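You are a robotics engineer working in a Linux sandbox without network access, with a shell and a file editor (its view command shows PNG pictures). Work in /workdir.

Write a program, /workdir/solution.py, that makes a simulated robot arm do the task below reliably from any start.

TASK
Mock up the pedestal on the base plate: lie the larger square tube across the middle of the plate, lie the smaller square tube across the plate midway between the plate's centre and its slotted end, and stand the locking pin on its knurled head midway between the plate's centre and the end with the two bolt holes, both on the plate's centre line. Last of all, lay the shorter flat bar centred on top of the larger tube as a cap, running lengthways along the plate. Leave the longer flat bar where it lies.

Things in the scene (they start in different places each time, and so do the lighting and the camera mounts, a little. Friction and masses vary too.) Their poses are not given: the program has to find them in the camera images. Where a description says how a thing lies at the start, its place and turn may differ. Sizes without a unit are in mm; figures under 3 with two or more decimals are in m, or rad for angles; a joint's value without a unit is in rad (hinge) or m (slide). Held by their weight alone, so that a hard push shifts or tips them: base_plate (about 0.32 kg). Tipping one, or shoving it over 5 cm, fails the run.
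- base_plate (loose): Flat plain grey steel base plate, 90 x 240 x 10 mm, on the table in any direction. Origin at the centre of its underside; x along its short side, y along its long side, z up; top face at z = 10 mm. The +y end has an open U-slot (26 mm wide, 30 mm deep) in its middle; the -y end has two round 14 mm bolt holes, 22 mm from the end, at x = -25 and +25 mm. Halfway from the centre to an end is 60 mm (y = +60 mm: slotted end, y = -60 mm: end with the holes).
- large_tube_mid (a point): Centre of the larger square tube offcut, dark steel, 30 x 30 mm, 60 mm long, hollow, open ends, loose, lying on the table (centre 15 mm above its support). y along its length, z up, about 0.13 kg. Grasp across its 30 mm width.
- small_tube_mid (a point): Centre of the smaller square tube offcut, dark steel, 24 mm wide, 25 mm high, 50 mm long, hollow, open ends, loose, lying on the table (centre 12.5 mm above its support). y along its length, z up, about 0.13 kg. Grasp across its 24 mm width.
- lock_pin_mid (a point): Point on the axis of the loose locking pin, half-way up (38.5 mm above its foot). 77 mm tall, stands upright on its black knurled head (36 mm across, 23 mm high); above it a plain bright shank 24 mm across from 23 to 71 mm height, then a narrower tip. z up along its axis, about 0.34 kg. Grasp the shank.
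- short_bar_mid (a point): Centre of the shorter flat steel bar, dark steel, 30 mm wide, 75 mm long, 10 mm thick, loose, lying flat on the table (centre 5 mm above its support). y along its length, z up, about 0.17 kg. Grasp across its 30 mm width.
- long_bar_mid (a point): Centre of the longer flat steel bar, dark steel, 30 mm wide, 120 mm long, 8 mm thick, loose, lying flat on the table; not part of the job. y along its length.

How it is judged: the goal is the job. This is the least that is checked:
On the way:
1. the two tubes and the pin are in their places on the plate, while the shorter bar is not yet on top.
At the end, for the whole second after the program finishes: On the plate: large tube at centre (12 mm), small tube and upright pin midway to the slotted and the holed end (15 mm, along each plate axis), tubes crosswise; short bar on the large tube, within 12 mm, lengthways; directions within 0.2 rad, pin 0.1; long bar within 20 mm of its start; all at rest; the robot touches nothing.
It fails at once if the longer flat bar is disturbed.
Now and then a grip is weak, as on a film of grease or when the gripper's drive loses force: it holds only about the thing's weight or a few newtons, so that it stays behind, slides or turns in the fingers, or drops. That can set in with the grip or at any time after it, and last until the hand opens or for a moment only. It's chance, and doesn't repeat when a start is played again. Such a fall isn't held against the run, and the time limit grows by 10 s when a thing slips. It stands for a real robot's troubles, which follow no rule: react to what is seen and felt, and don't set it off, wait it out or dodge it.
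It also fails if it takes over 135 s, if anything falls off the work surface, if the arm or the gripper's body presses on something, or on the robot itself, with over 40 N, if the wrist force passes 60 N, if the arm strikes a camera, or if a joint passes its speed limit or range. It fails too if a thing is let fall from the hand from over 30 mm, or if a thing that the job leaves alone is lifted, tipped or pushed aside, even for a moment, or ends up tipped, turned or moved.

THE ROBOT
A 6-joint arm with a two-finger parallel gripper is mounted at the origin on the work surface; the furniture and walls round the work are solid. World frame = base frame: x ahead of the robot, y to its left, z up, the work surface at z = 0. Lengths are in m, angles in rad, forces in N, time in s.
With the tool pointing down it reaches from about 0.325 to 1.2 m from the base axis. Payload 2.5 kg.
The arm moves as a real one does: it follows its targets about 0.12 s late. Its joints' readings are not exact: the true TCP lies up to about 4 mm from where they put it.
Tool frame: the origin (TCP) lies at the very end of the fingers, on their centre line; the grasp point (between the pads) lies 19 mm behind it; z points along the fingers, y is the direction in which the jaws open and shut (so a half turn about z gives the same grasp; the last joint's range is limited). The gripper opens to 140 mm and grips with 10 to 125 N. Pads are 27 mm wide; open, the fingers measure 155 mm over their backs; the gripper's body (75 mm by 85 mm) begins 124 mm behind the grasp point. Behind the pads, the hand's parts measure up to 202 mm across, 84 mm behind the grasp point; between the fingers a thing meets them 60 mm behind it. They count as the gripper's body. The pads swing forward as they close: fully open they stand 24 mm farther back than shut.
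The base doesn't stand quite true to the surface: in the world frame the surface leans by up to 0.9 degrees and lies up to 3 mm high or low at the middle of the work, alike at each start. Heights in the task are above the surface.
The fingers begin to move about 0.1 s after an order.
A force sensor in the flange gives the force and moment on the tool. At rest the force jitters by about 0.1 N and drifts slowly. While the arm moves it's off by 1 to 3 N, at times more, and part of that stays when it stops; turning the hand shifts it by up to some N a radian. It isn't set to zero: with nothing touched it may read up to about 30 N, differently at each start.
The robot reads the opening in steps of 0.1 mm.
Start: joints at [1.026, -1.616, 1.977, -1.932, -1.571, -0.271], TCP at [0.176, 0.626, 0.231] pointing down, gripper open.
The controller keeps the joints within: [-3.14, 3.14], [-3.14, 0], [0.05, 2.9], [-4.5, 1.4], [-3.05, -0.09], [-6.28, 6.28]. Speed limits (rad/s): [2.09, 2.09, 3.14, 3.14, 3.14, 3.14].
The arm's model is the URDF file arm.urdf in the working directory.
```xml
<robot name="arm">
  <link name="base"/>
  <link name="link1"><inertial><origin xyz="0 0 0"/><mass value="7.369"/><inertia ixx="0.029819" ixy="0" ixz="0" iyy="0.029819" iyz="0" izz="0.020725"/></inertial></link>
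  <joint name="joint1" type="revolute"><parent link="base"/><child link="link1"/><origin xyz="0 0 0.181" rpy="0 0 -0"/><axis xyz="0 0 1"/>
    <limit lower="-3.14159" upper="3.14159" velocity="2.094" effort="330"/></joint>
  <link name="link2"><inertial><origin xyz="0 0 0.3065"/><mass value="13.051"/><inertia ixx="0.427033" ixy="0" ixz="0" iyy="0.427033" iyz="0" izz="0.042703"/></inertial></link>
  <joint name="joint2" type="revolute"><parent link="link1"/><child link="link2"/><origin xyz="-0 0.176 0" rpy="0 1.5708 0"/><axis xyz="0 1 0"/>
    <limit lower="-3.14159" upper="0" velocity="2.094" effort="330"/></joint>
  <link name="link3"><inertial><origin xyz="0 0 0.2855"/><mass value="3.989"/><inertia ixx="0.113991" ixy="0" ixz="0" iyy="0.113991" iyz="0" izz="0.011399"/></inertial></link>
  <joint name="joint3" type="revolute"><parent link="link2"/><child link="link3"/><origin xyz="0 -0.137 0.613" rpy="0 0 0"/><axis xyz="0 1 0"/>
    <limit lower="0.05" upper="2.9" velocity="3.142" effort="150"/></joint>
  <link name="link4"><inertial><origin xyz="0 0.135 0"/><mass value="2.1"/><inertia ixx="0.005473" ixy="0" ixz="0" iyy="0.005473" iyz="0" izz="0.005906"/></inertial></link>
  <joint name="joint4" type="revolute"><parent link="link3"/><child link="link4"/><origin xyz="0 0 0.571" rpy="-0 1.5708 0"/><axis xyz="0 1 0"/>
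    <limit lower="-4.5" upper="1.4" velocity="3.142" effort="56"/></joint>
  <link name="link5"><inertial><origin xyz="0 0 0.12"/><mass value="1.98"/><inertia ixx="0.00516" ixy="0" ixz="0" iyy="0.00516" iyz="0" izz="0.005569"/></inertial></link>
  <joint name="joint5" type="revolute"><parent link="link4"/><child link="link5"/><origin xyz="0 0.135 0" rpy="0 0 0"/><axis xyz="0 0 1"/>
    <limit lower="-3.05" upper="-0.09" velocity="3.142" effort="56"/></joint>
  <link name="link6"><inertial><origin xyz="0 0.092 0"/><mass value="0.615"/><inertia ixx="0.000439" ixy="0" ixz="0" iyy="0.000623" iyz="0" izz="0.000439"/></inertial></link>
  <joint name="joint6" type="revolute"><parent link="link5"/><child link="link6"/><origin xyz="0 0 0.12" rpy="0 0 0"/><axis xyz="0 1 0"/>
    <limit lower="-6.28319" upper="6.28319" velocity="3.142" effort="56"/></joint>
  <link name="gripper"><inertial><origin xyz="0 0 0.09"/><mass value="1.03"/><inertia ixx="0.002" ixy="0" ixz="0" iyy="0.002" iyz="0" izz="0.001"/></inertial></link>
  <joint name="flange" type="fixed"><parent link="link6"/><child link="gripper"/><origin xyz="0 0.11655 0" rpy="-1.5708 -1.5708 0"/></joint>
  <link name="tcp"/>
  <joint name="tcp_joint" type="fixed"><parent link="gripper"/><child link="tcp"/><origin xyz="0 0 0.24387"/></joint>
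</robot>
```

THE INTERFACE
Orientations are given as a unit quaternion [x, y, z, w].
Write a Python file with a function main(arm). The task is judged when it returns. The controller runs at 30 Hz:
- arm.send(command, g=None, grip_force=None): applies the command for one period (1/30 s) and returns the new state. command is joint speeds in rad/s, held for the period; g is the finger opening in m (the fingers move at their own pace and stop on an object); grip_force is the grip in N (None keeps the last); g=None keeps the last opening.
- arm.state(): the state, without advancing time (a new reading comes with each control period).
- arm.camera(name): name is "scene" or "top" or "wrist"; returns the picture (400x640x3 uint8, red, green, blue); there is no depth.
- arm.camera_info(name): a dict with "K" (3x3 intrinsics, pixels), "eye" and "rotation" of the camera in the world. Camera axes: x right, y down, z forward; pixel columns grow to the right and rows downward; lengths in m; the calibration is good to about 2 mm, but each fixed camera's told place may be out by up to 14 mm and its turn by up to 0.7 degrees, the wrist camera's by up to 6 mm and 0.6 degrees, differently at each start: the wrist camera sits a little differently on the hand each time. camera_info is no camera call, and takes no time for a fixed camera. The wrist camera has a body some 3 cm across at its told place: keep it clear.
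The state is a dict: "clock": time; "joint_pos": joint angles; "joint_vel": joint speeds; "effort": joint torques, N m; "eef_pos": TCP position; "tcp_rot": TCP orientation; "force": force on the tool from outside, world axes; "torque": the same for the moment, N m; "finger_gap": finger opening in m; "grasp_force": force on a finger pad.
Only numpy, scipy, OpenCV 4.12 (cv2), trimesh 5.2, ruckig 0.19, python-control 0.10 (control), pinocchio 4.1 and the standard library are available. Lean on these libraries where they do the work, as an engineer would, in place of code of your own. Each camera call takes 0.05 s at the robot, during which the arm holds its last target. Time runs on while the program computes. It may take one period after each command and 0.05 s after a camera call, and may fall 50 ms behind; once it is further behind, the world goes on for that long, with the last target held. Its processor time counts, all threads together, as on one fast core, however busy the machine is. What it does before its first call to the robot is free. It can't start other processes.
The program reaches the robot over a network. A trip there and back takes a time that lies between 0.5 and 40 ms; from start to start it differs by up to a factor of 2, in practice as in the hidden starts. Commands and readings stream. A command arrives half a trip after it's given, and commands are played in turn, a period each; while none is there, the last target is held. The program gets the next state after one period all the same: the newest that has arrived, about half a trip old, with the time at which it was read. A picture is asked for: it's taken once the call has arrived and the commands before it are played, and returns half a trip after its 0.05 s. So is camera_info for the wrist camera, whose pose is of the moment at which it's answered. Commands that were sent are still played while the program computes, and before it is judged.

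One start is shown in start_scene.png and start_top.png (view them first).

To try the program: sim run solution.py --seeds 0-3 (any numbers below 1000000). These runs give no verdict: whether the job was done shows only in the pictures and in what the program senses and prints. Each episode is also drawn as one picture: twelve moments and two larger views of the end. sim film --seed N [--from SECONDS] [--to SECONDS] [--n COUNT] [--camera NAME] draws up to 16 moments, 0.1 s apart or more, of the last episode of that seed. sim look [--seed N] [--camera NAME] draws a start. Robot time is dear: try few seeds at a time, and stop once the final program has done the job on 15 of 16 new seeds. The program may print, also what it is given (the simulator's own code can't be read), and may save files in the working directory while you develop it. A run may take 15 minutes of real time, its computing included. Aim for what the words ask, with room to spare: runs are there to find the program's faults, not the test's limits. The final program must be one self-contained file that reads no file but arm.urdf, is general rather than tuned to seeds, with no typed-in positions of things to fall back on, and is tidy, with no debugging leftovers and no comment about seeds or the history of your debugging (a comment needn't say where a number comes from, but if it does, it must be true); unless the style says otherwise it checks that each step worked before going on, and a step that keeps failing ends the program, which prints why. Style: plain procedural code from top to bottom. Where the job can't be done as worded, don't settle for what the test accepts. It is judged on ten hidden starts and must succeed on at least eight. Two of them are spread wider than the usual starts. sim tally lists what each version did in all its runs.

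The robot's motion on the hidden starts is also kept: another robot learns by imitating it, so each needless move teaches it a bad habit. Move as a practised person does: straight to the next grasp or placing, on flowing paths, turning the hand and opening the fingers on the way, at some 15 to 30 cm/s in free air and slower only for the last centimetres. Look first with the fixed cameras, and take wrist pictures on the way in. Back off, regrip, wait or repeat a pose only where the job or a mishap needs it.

View /workdir/start_scene.png

View /workdir/start_top.png

```bash
cd /workdir; ls -la; sim --help; sim run --help; sim look --help; sim film --help; nproc; python3 -V
```

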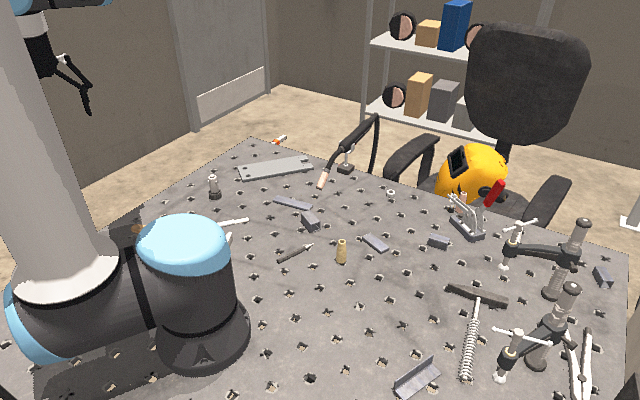

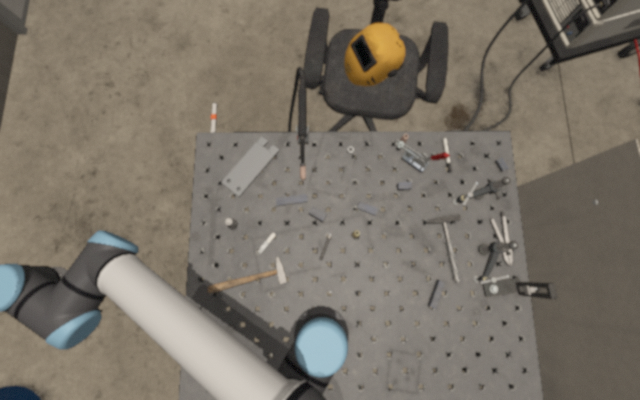

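```text
total 816
drwxr-xr-x  3 agent agent   4096 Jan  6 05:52 .
drwxr-xr-x 23 root  root    4096 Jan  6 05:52 ..
-rw-r--r--  1 agent agent   2862 Jan  1  1970 arm.urdf
drwxr-xr-x  2 agent agent   4096 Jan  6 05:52 pics
-rw-r--r--  1 agent agent 473122 Jan  1  1970 start_scene.png
-rw-r--r--  1 agent agent 340067 Jan  1  1970 start_top.png
usage: sim [-h] {run,look,film,tally} ...

positional arguments:
  {run,look,film,tally}

options:
  -h, --help            show this help message and exit
usage: sim run [-h] [--seeds SEEDS] [--film] program

positional arguments:
  program

options:
  -h, --help     show this help message and exit
  --seeds SEEDS
  --film
usage: sim look [-h] [--seed SEED] [--camera CAMERA]

options:
  -h, --help       show this help message and exit
  --seed SEED
  --camera CAMERA
usage: sim film [-h] [--seed SEED] [--from START] [--to STOP] [--n N]
                [--camera CAMERA]

options:
  -h, --help       show this help message and exit
  --seed SEED
  --from START
  --to STOP
  --n N
  --camera CAMERA
4
Python 3.13.15
```

```bash
cd /workdir; mkdir -p dev data; cat > dev/probe.py <<'E'
import numpy as np, cv2, pickle, time, os
def main(arm):
    d={'state':arm.state()}
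    for n in ['scene','top','wrist']:
        d[n]=(arm.camera(n),arm.camera_info(n)); print(n,d[n][1])
    print(arm.state())
    i=len(os.listdir('data'))
    pickle.dump(d,open(f'data/probe{i}.pkl','wb'))
E
sim run dev/probe.py --seeds 0-1; ls data pics; for s in 2 3 4 5; do sim look --seed $s --camera top; done; sim tally
```

```text
seed 0: ran (1.45 s)
  peaks (forces smoothed over 0.04 s; joint_speed as a share of its limit): {'wrist_N': 0.02, 'joint_speed': 0.0}
  printed:
    scene {'K': array([[431.70161471,   0.        , 323.3549654 ],
           [  0.        , 431.70161471, 203.67662661],
           [  0.        ,   0.        ,   1.        ]]), 'eye': array([-0.34297409, -0.52264367,  0.77074626]), 'rotation': array([ 0.77959297, -0.43739556,  0.2065779 , -0.39780082])}
    top {'K': array([[365.38514055,   0.        , 316.26484639],
           [  0.        , 365.38514055, 195.08861277],
           [  0.        ,   0.        ,   1.        ]]), 'eye': array([0.23640849, 0.05027068, 1.34950603]), 'rotation': array([-0.70317677,  0.70455747, -0.07174357,  0.06319857])}
    wrist {'K': array([[337.93530969,   0.        , 312.69400153],
           [  0.        , 337.93530969, 200.97626403],
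           [  0.        ,   0.        ,   1.        ]]), 'eye': array([0.17233469, 0.69786591, 0.45496238]), 'rotation': array([ 0.98521399, -0.13673545, -0.01464813,  0.10218733])}
    {'clock': 0.15, 'joint_pos': array([ 1.02600333, -1.61630185,  1.97740679, -1.93190437, -1.5707889 ,
           -0.27100094]), 'joint_vel': array([-0.00028325, -0.0002539 , -0.00074943, -0.00053528, -0.00083021,
            0.00029217]), 'effort': array([-2.09386410e-01, -3.98044610e+01, -4.48667620e+01, -4.29153963e+00,
            2.08420425e-02,  1.20210963e-02]), 'eef_pos': array([0.17575627, 0.62580051, 0.23121085]), 'tcp_rot': array([ 7.96989391e-01,  6.03993304e-01,  7.25269640e-08, -4.02249179e-06]), 'force': array([  4.79719562,   9.24639894, -15.39640456]), 'torque': array([ 0.229753  , -0.29119703, -0.10016272]), 'grasp_force': 0.0, 'finger_gap': 0.14}
seed 1: ran (1.45 s)
  peaks (forces smoothed over 0.04 s; joint_speed as a share of its limit): {'wrist_N': 0.02, 'joint_speed': 0.0}
  printed:
    scene {'K': array([[431.70161471,   0.        , 323.3549654 ],
           [  0.        , 431.70161471, 203.67662661],
           [  0.        ,   0.        ,   1.        ]]), 'eye': array([-0.32335416, -0.5019736 ,  0.76549898]), 'rotation': array([ 0.78447115, -0.42393131,  0.21579583, -0.39789374])}
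    top {'K': array([[365.38514055,   0.        , 316.26484639],
           [  0.        , 365.38514055, 195.08861277],
           [  0.        ,   0.        ,   1.        ]]), 'eye': array([0.22626502, 0.04249138, 1.33877204]), 'rotation': array([-0.69823344,  0.71095311, -0.06261474,  0.05563398])}
    wrist {'K': array([[337.93530969,   0.        , 312.69400153],
           [  0.        , 337.93530969, 200.97626403],
           [  0.        ,   0.        ,   1.        ]]), 'eye': array([0.17233395, 0.69786627, 0.45496089]), 'rotation': array([ 0.98521399, -0.13673545, -0.01464813,  0.10218733])}
    {'clock': 0.15, 'joint_pos': array([ 1.02600739, -1.6163041 ,  1.97738705, -1.93190411, -1.57079623,
           -0.27099844]), 'joint_vel': array([ 0.00063316,  0.00080075,  0.00035869,  0.00086814, -0.00053963,
           -0.00063284]), 'effort': array([-2.05818823e-01, -3.97816856e+01, -4.48659791e+01, -4.27495844e+00,
            1.55534863e-02, -4.05816438e-03]), 'eef_pos': array([0.17576164, 0.62580917, 0.23122515]), 'tcp_rot': array([ 7.96988921e-01,  6.03993923e-01,  1.15247762e-05, -4.62306487e-06]), 'force': array([ 1.40782477, -8.78350625, -3.9519504 ]), 'torque': array([-0.10154611,  0.02370792, -0.10086729]), 'grasp_force': 0.0, 'finger_gap': 0.14}
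2 run
data:
probe0.pkl
probe1.pkl

pics:
picture: /workdir/pics/look_1.png
picture: /workdir/pics/look_2.png
picture: /workdir/pics/look_3.png
picture: /workdir/pics/look_4.png
version 1, dev/probe.py: 2 runs, on seeds 0-1; peak wrist force 0 N, highest fall 0 mm, largest shift of a thing to be left alone 0 mm
The program as it stands hasn't run.
```

```bash
cd /workdir; for s in 6 7 8 9 10 11 12 13; do sim look --seed $s --camera top; done; python3 -c "
import cv2,numpy as np,pickle
ims=[cv2.imread(f'pics/look_{i}.png') for i in range(1,13)]
print(ims[0].shape)
c=[cv2.resize(i[90:330,150:560],None,fx=2,fy=2,interpolation=cv2.INTER_CUBIC) for i in ims]
cv2.imwrite('data/m.png',np.vstack([np.hstack(c[i:i+2]) for i in (0,2,4)]))
cv2.imwrite('data/m2.png',np.vstack([np.hstack(c[i:i+2]) for i in (6,8,10)]))
d=pickle.load(open('data/probe0.pkl','rb'))
cv2.imwrite('data/w.png',np.vstack([cv2.resize(d[k][0][...,::-1],None,fx=2,fy=2,interpolation=cv2.INTER_CUBIC) for k in ['wrist','scene']]))
"
```

View /workdir/data/m.png

View /workdir/data/m2.png

View /workdir/data/w.png

```text
picture: /workdir/pics/look_5.png
picture: /workdir/pics/look_6.png
picture: /workdir/pics/look_7.png
picture: /workdir/pics/look_8.png
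picture: /workdir/pics/look_9.png
picture: /workdir/pics/look_10.png
picture: /workdir/pics/look_11.png
picture: /workdir/pics/look_12.png
(400, 640, 3)
```

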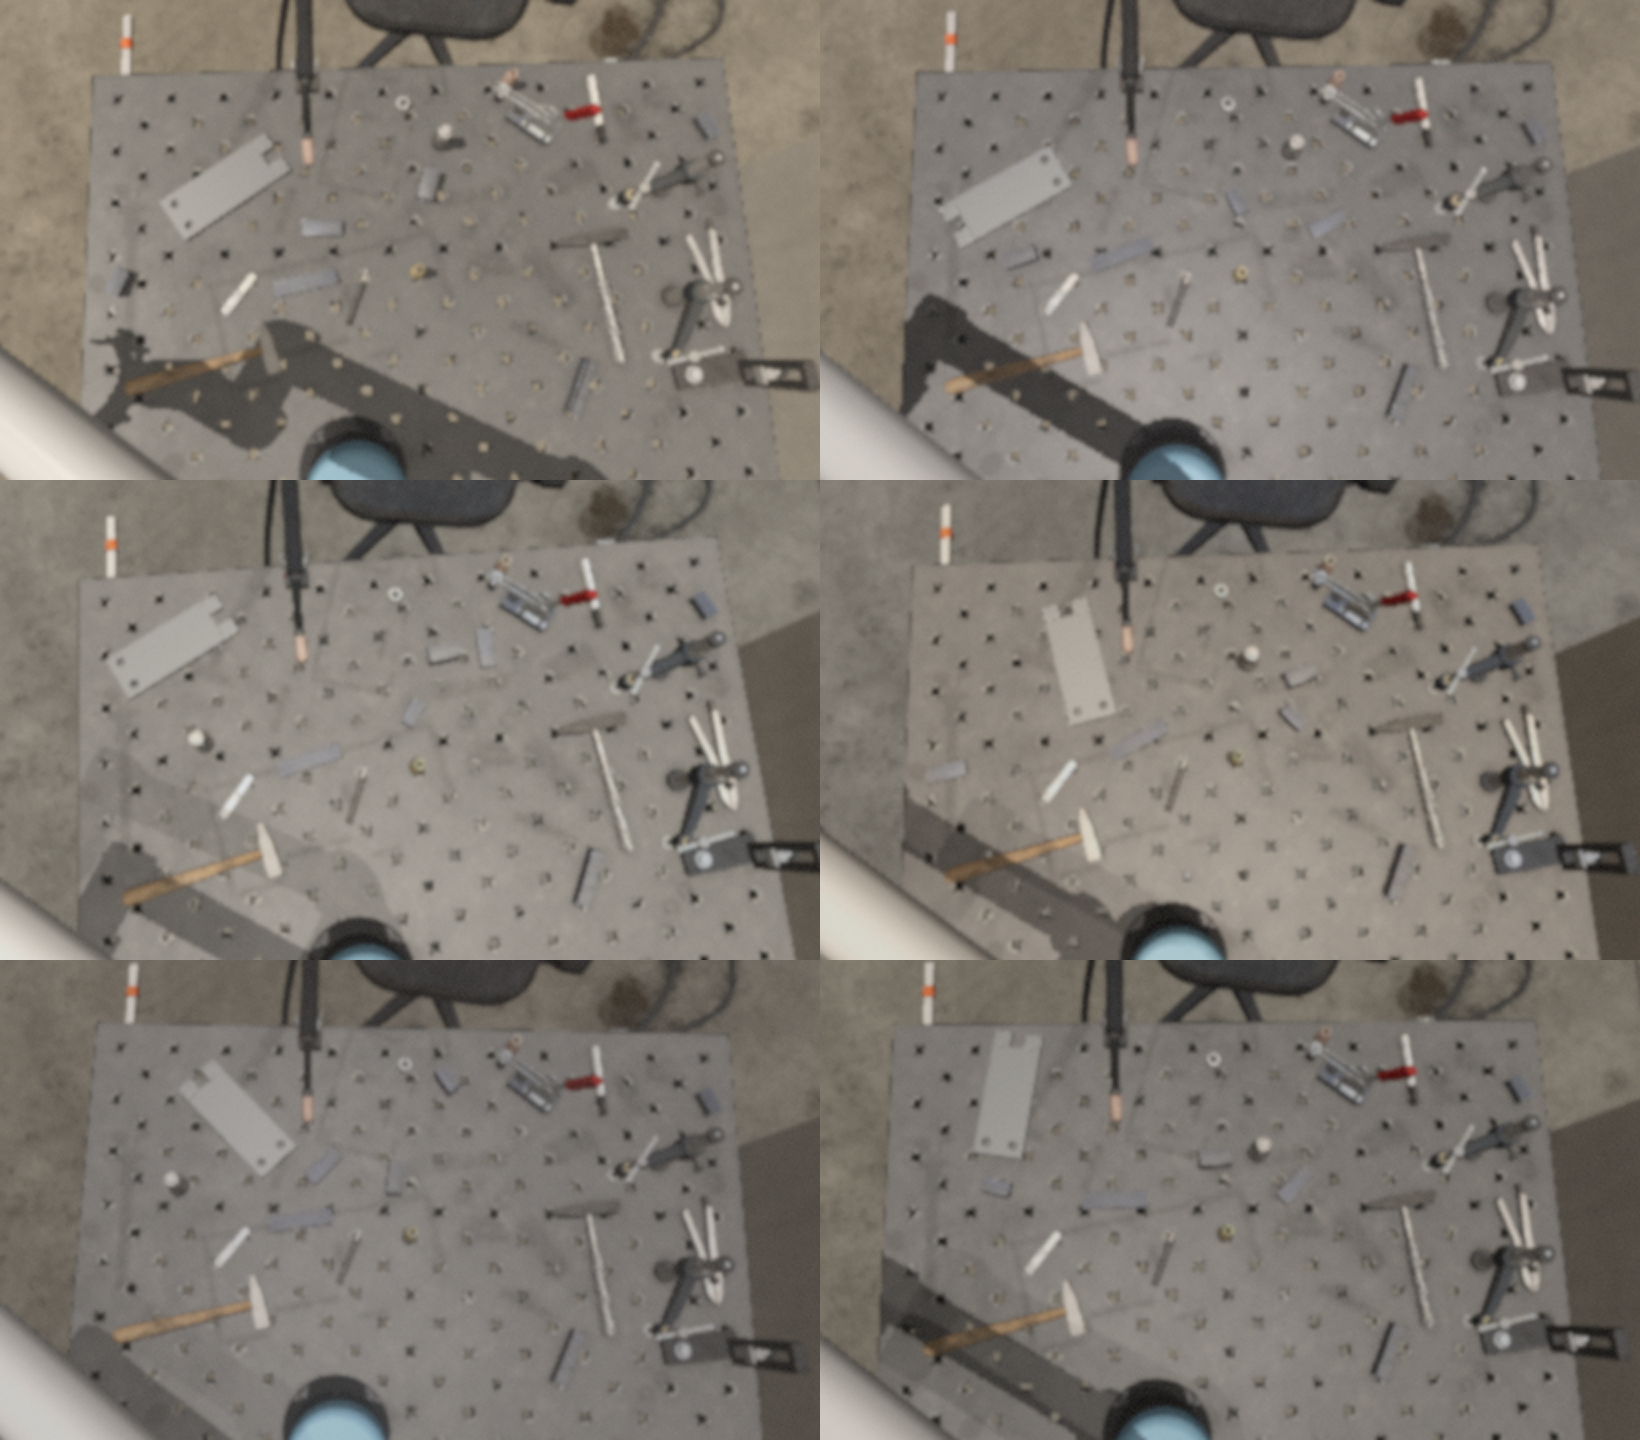

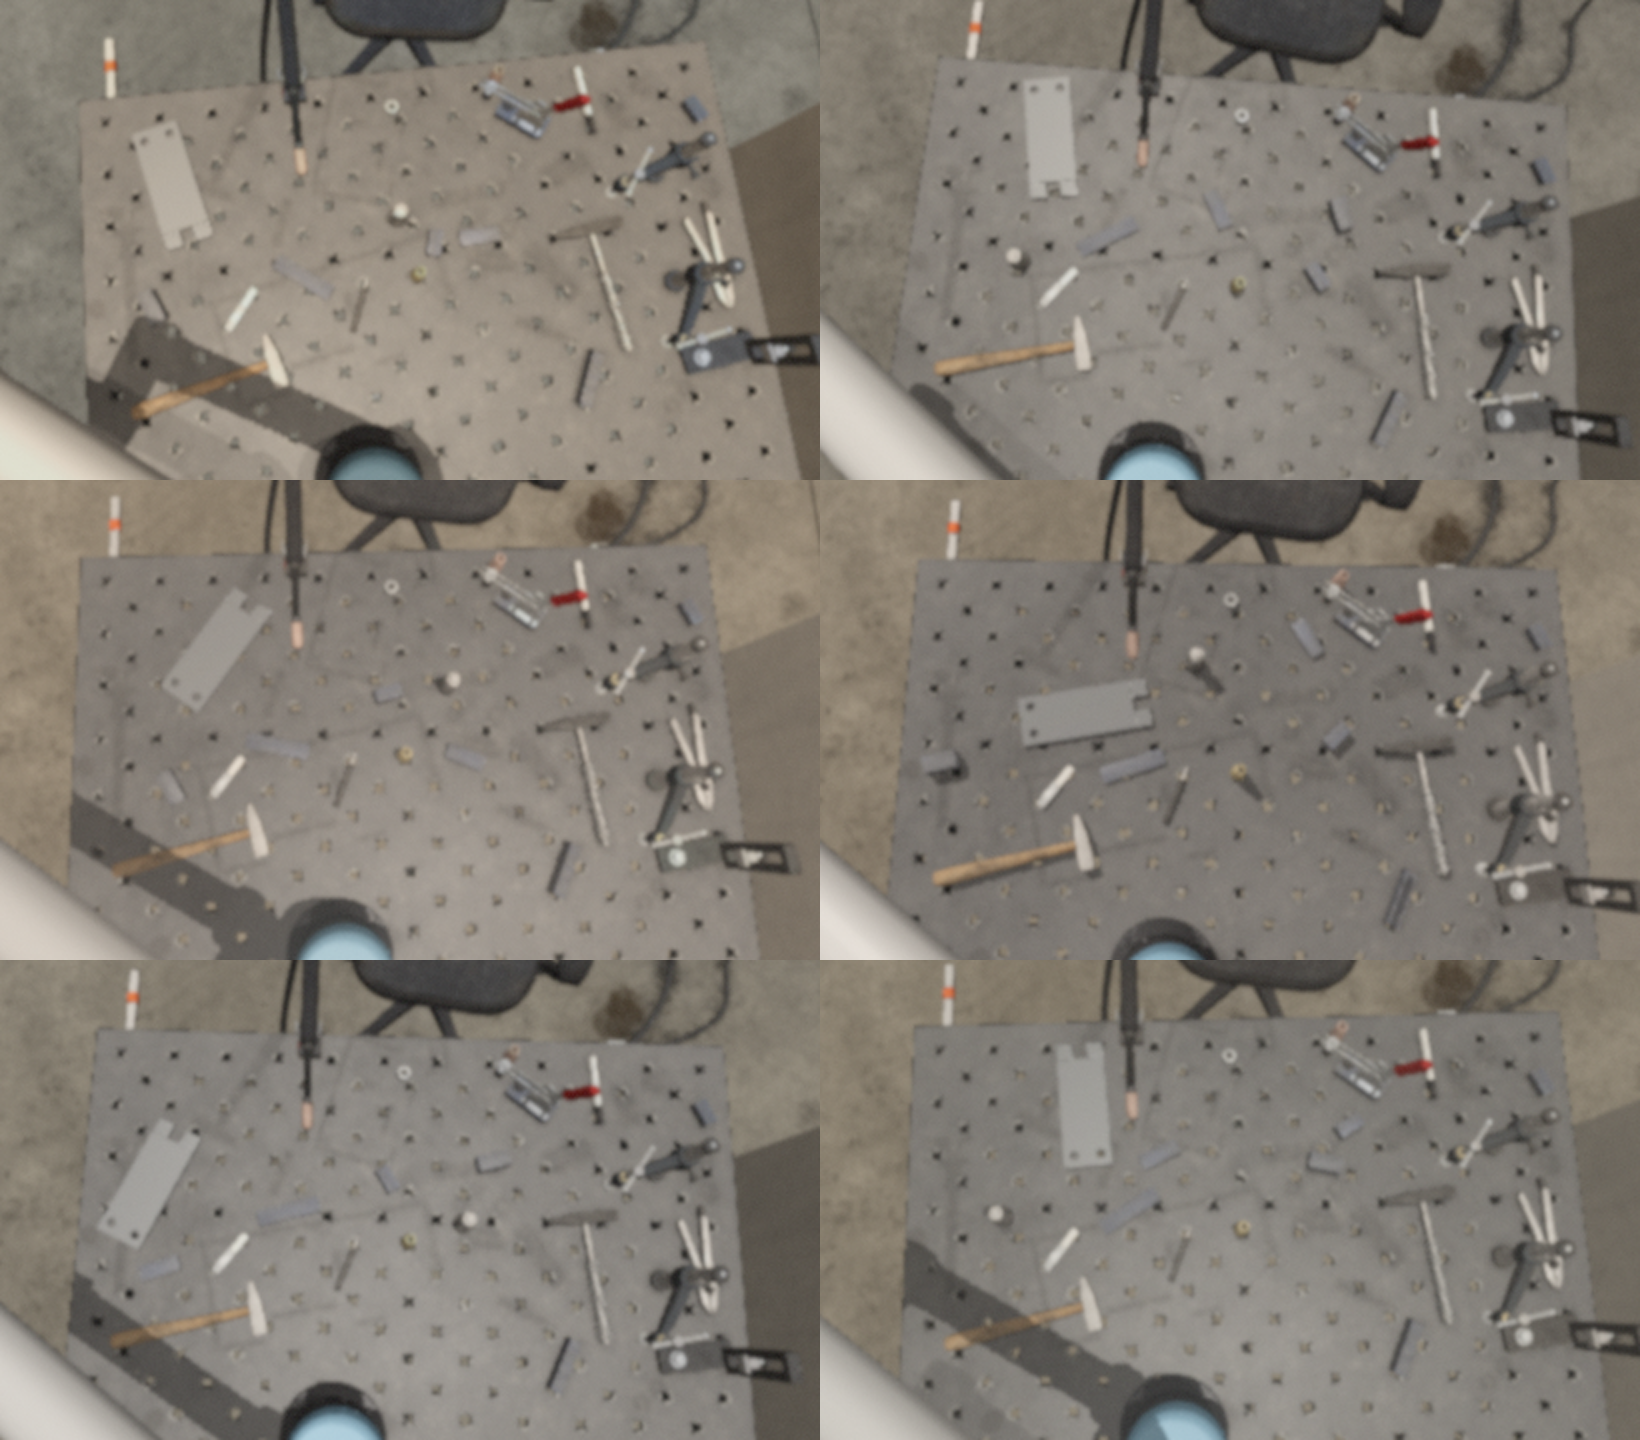

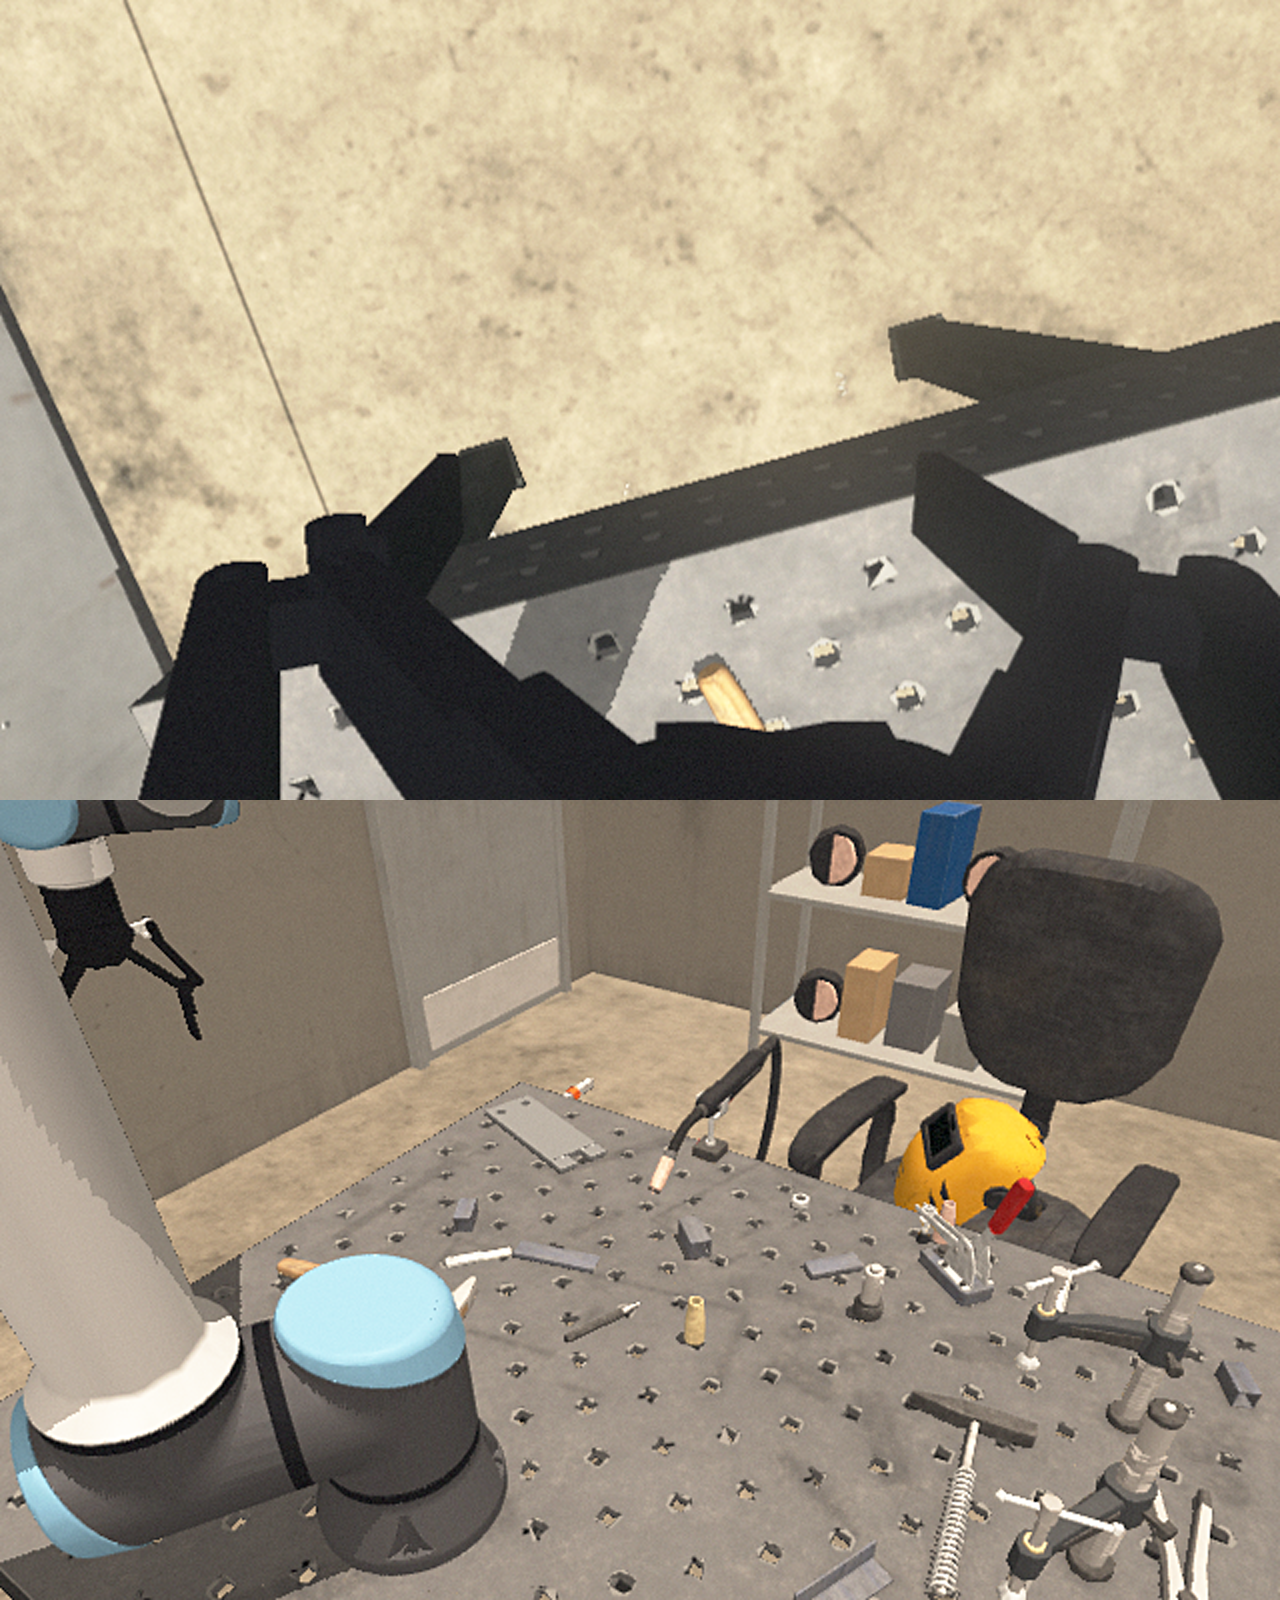

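```bash
cd /workdir; cat > dev/ortho.py <<'E'
import numpy as np, cv2, pickle
from scipy.spatial.transform import Rotation as Ro
def ortho(img,info,z=0,x0=0.1,x1=0.85,y0=-0.75,y1=0.6,s=0.001):
    X,Y=np.meshgrid(np.arange(x1,x0,-s),np.arange(y1,y0,-s),indexing='ij')
    P=np.stack([X,Y,np.full_like(X,z)],-1)
    c=(P-info['eye'])@Ro.from_quat(info['rotation']).as_matrix()
    u=c@info['K'].T; u=(u[...,:2]/u[...,2:]).astype(np.float32)
    o=cv2.remap(img,u[...,0],u[...,1],cv2.INTER_CUBIC)[...,::-1].copy()
    for x in np.arange(0.2,x1,0.1): cv2.putText(o,'-%.1f'%x,(0,int((x1-x)/s)+4),0,.45,(0,255,255))
    for y in np.arange(-.7,y1,0.1): cv2.putText(o,'|%.1f'%y,(int((y1-y)/s),12),0,.45,(0,255,255))
    return o
if __name__=='__main__':
    d=pickle.load(open('data/probe0.pkl','rb'))
    cv2.imwrite('data/m.png',np.vstack([ortho(*d[k]) for k in ['top','scene']]))
    s=d['state'];R=Ro.from_quat(s['tcp_rot']);i=d['wrist'][1]
    print(R.inv().apply(i['eye']-s['eef_pos']),(R.inv()*Ro.from_quat(i['rotation'])).as_matrix())
E
python3 dev/ortho.py
```

View /workdir/data/m.png

```text
[ 0.06845409 -0.0227855  -0.2237494 ] [[-2.10973473e-03 -9.78684236e-01 -2.05359966e-01]
 [ 9.99997352e-01 -1.87594034e-03 -1.33315132e-03]
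 [ 9.19491139e-04 -2.05362234e-01  9.78685602e-01]]
```

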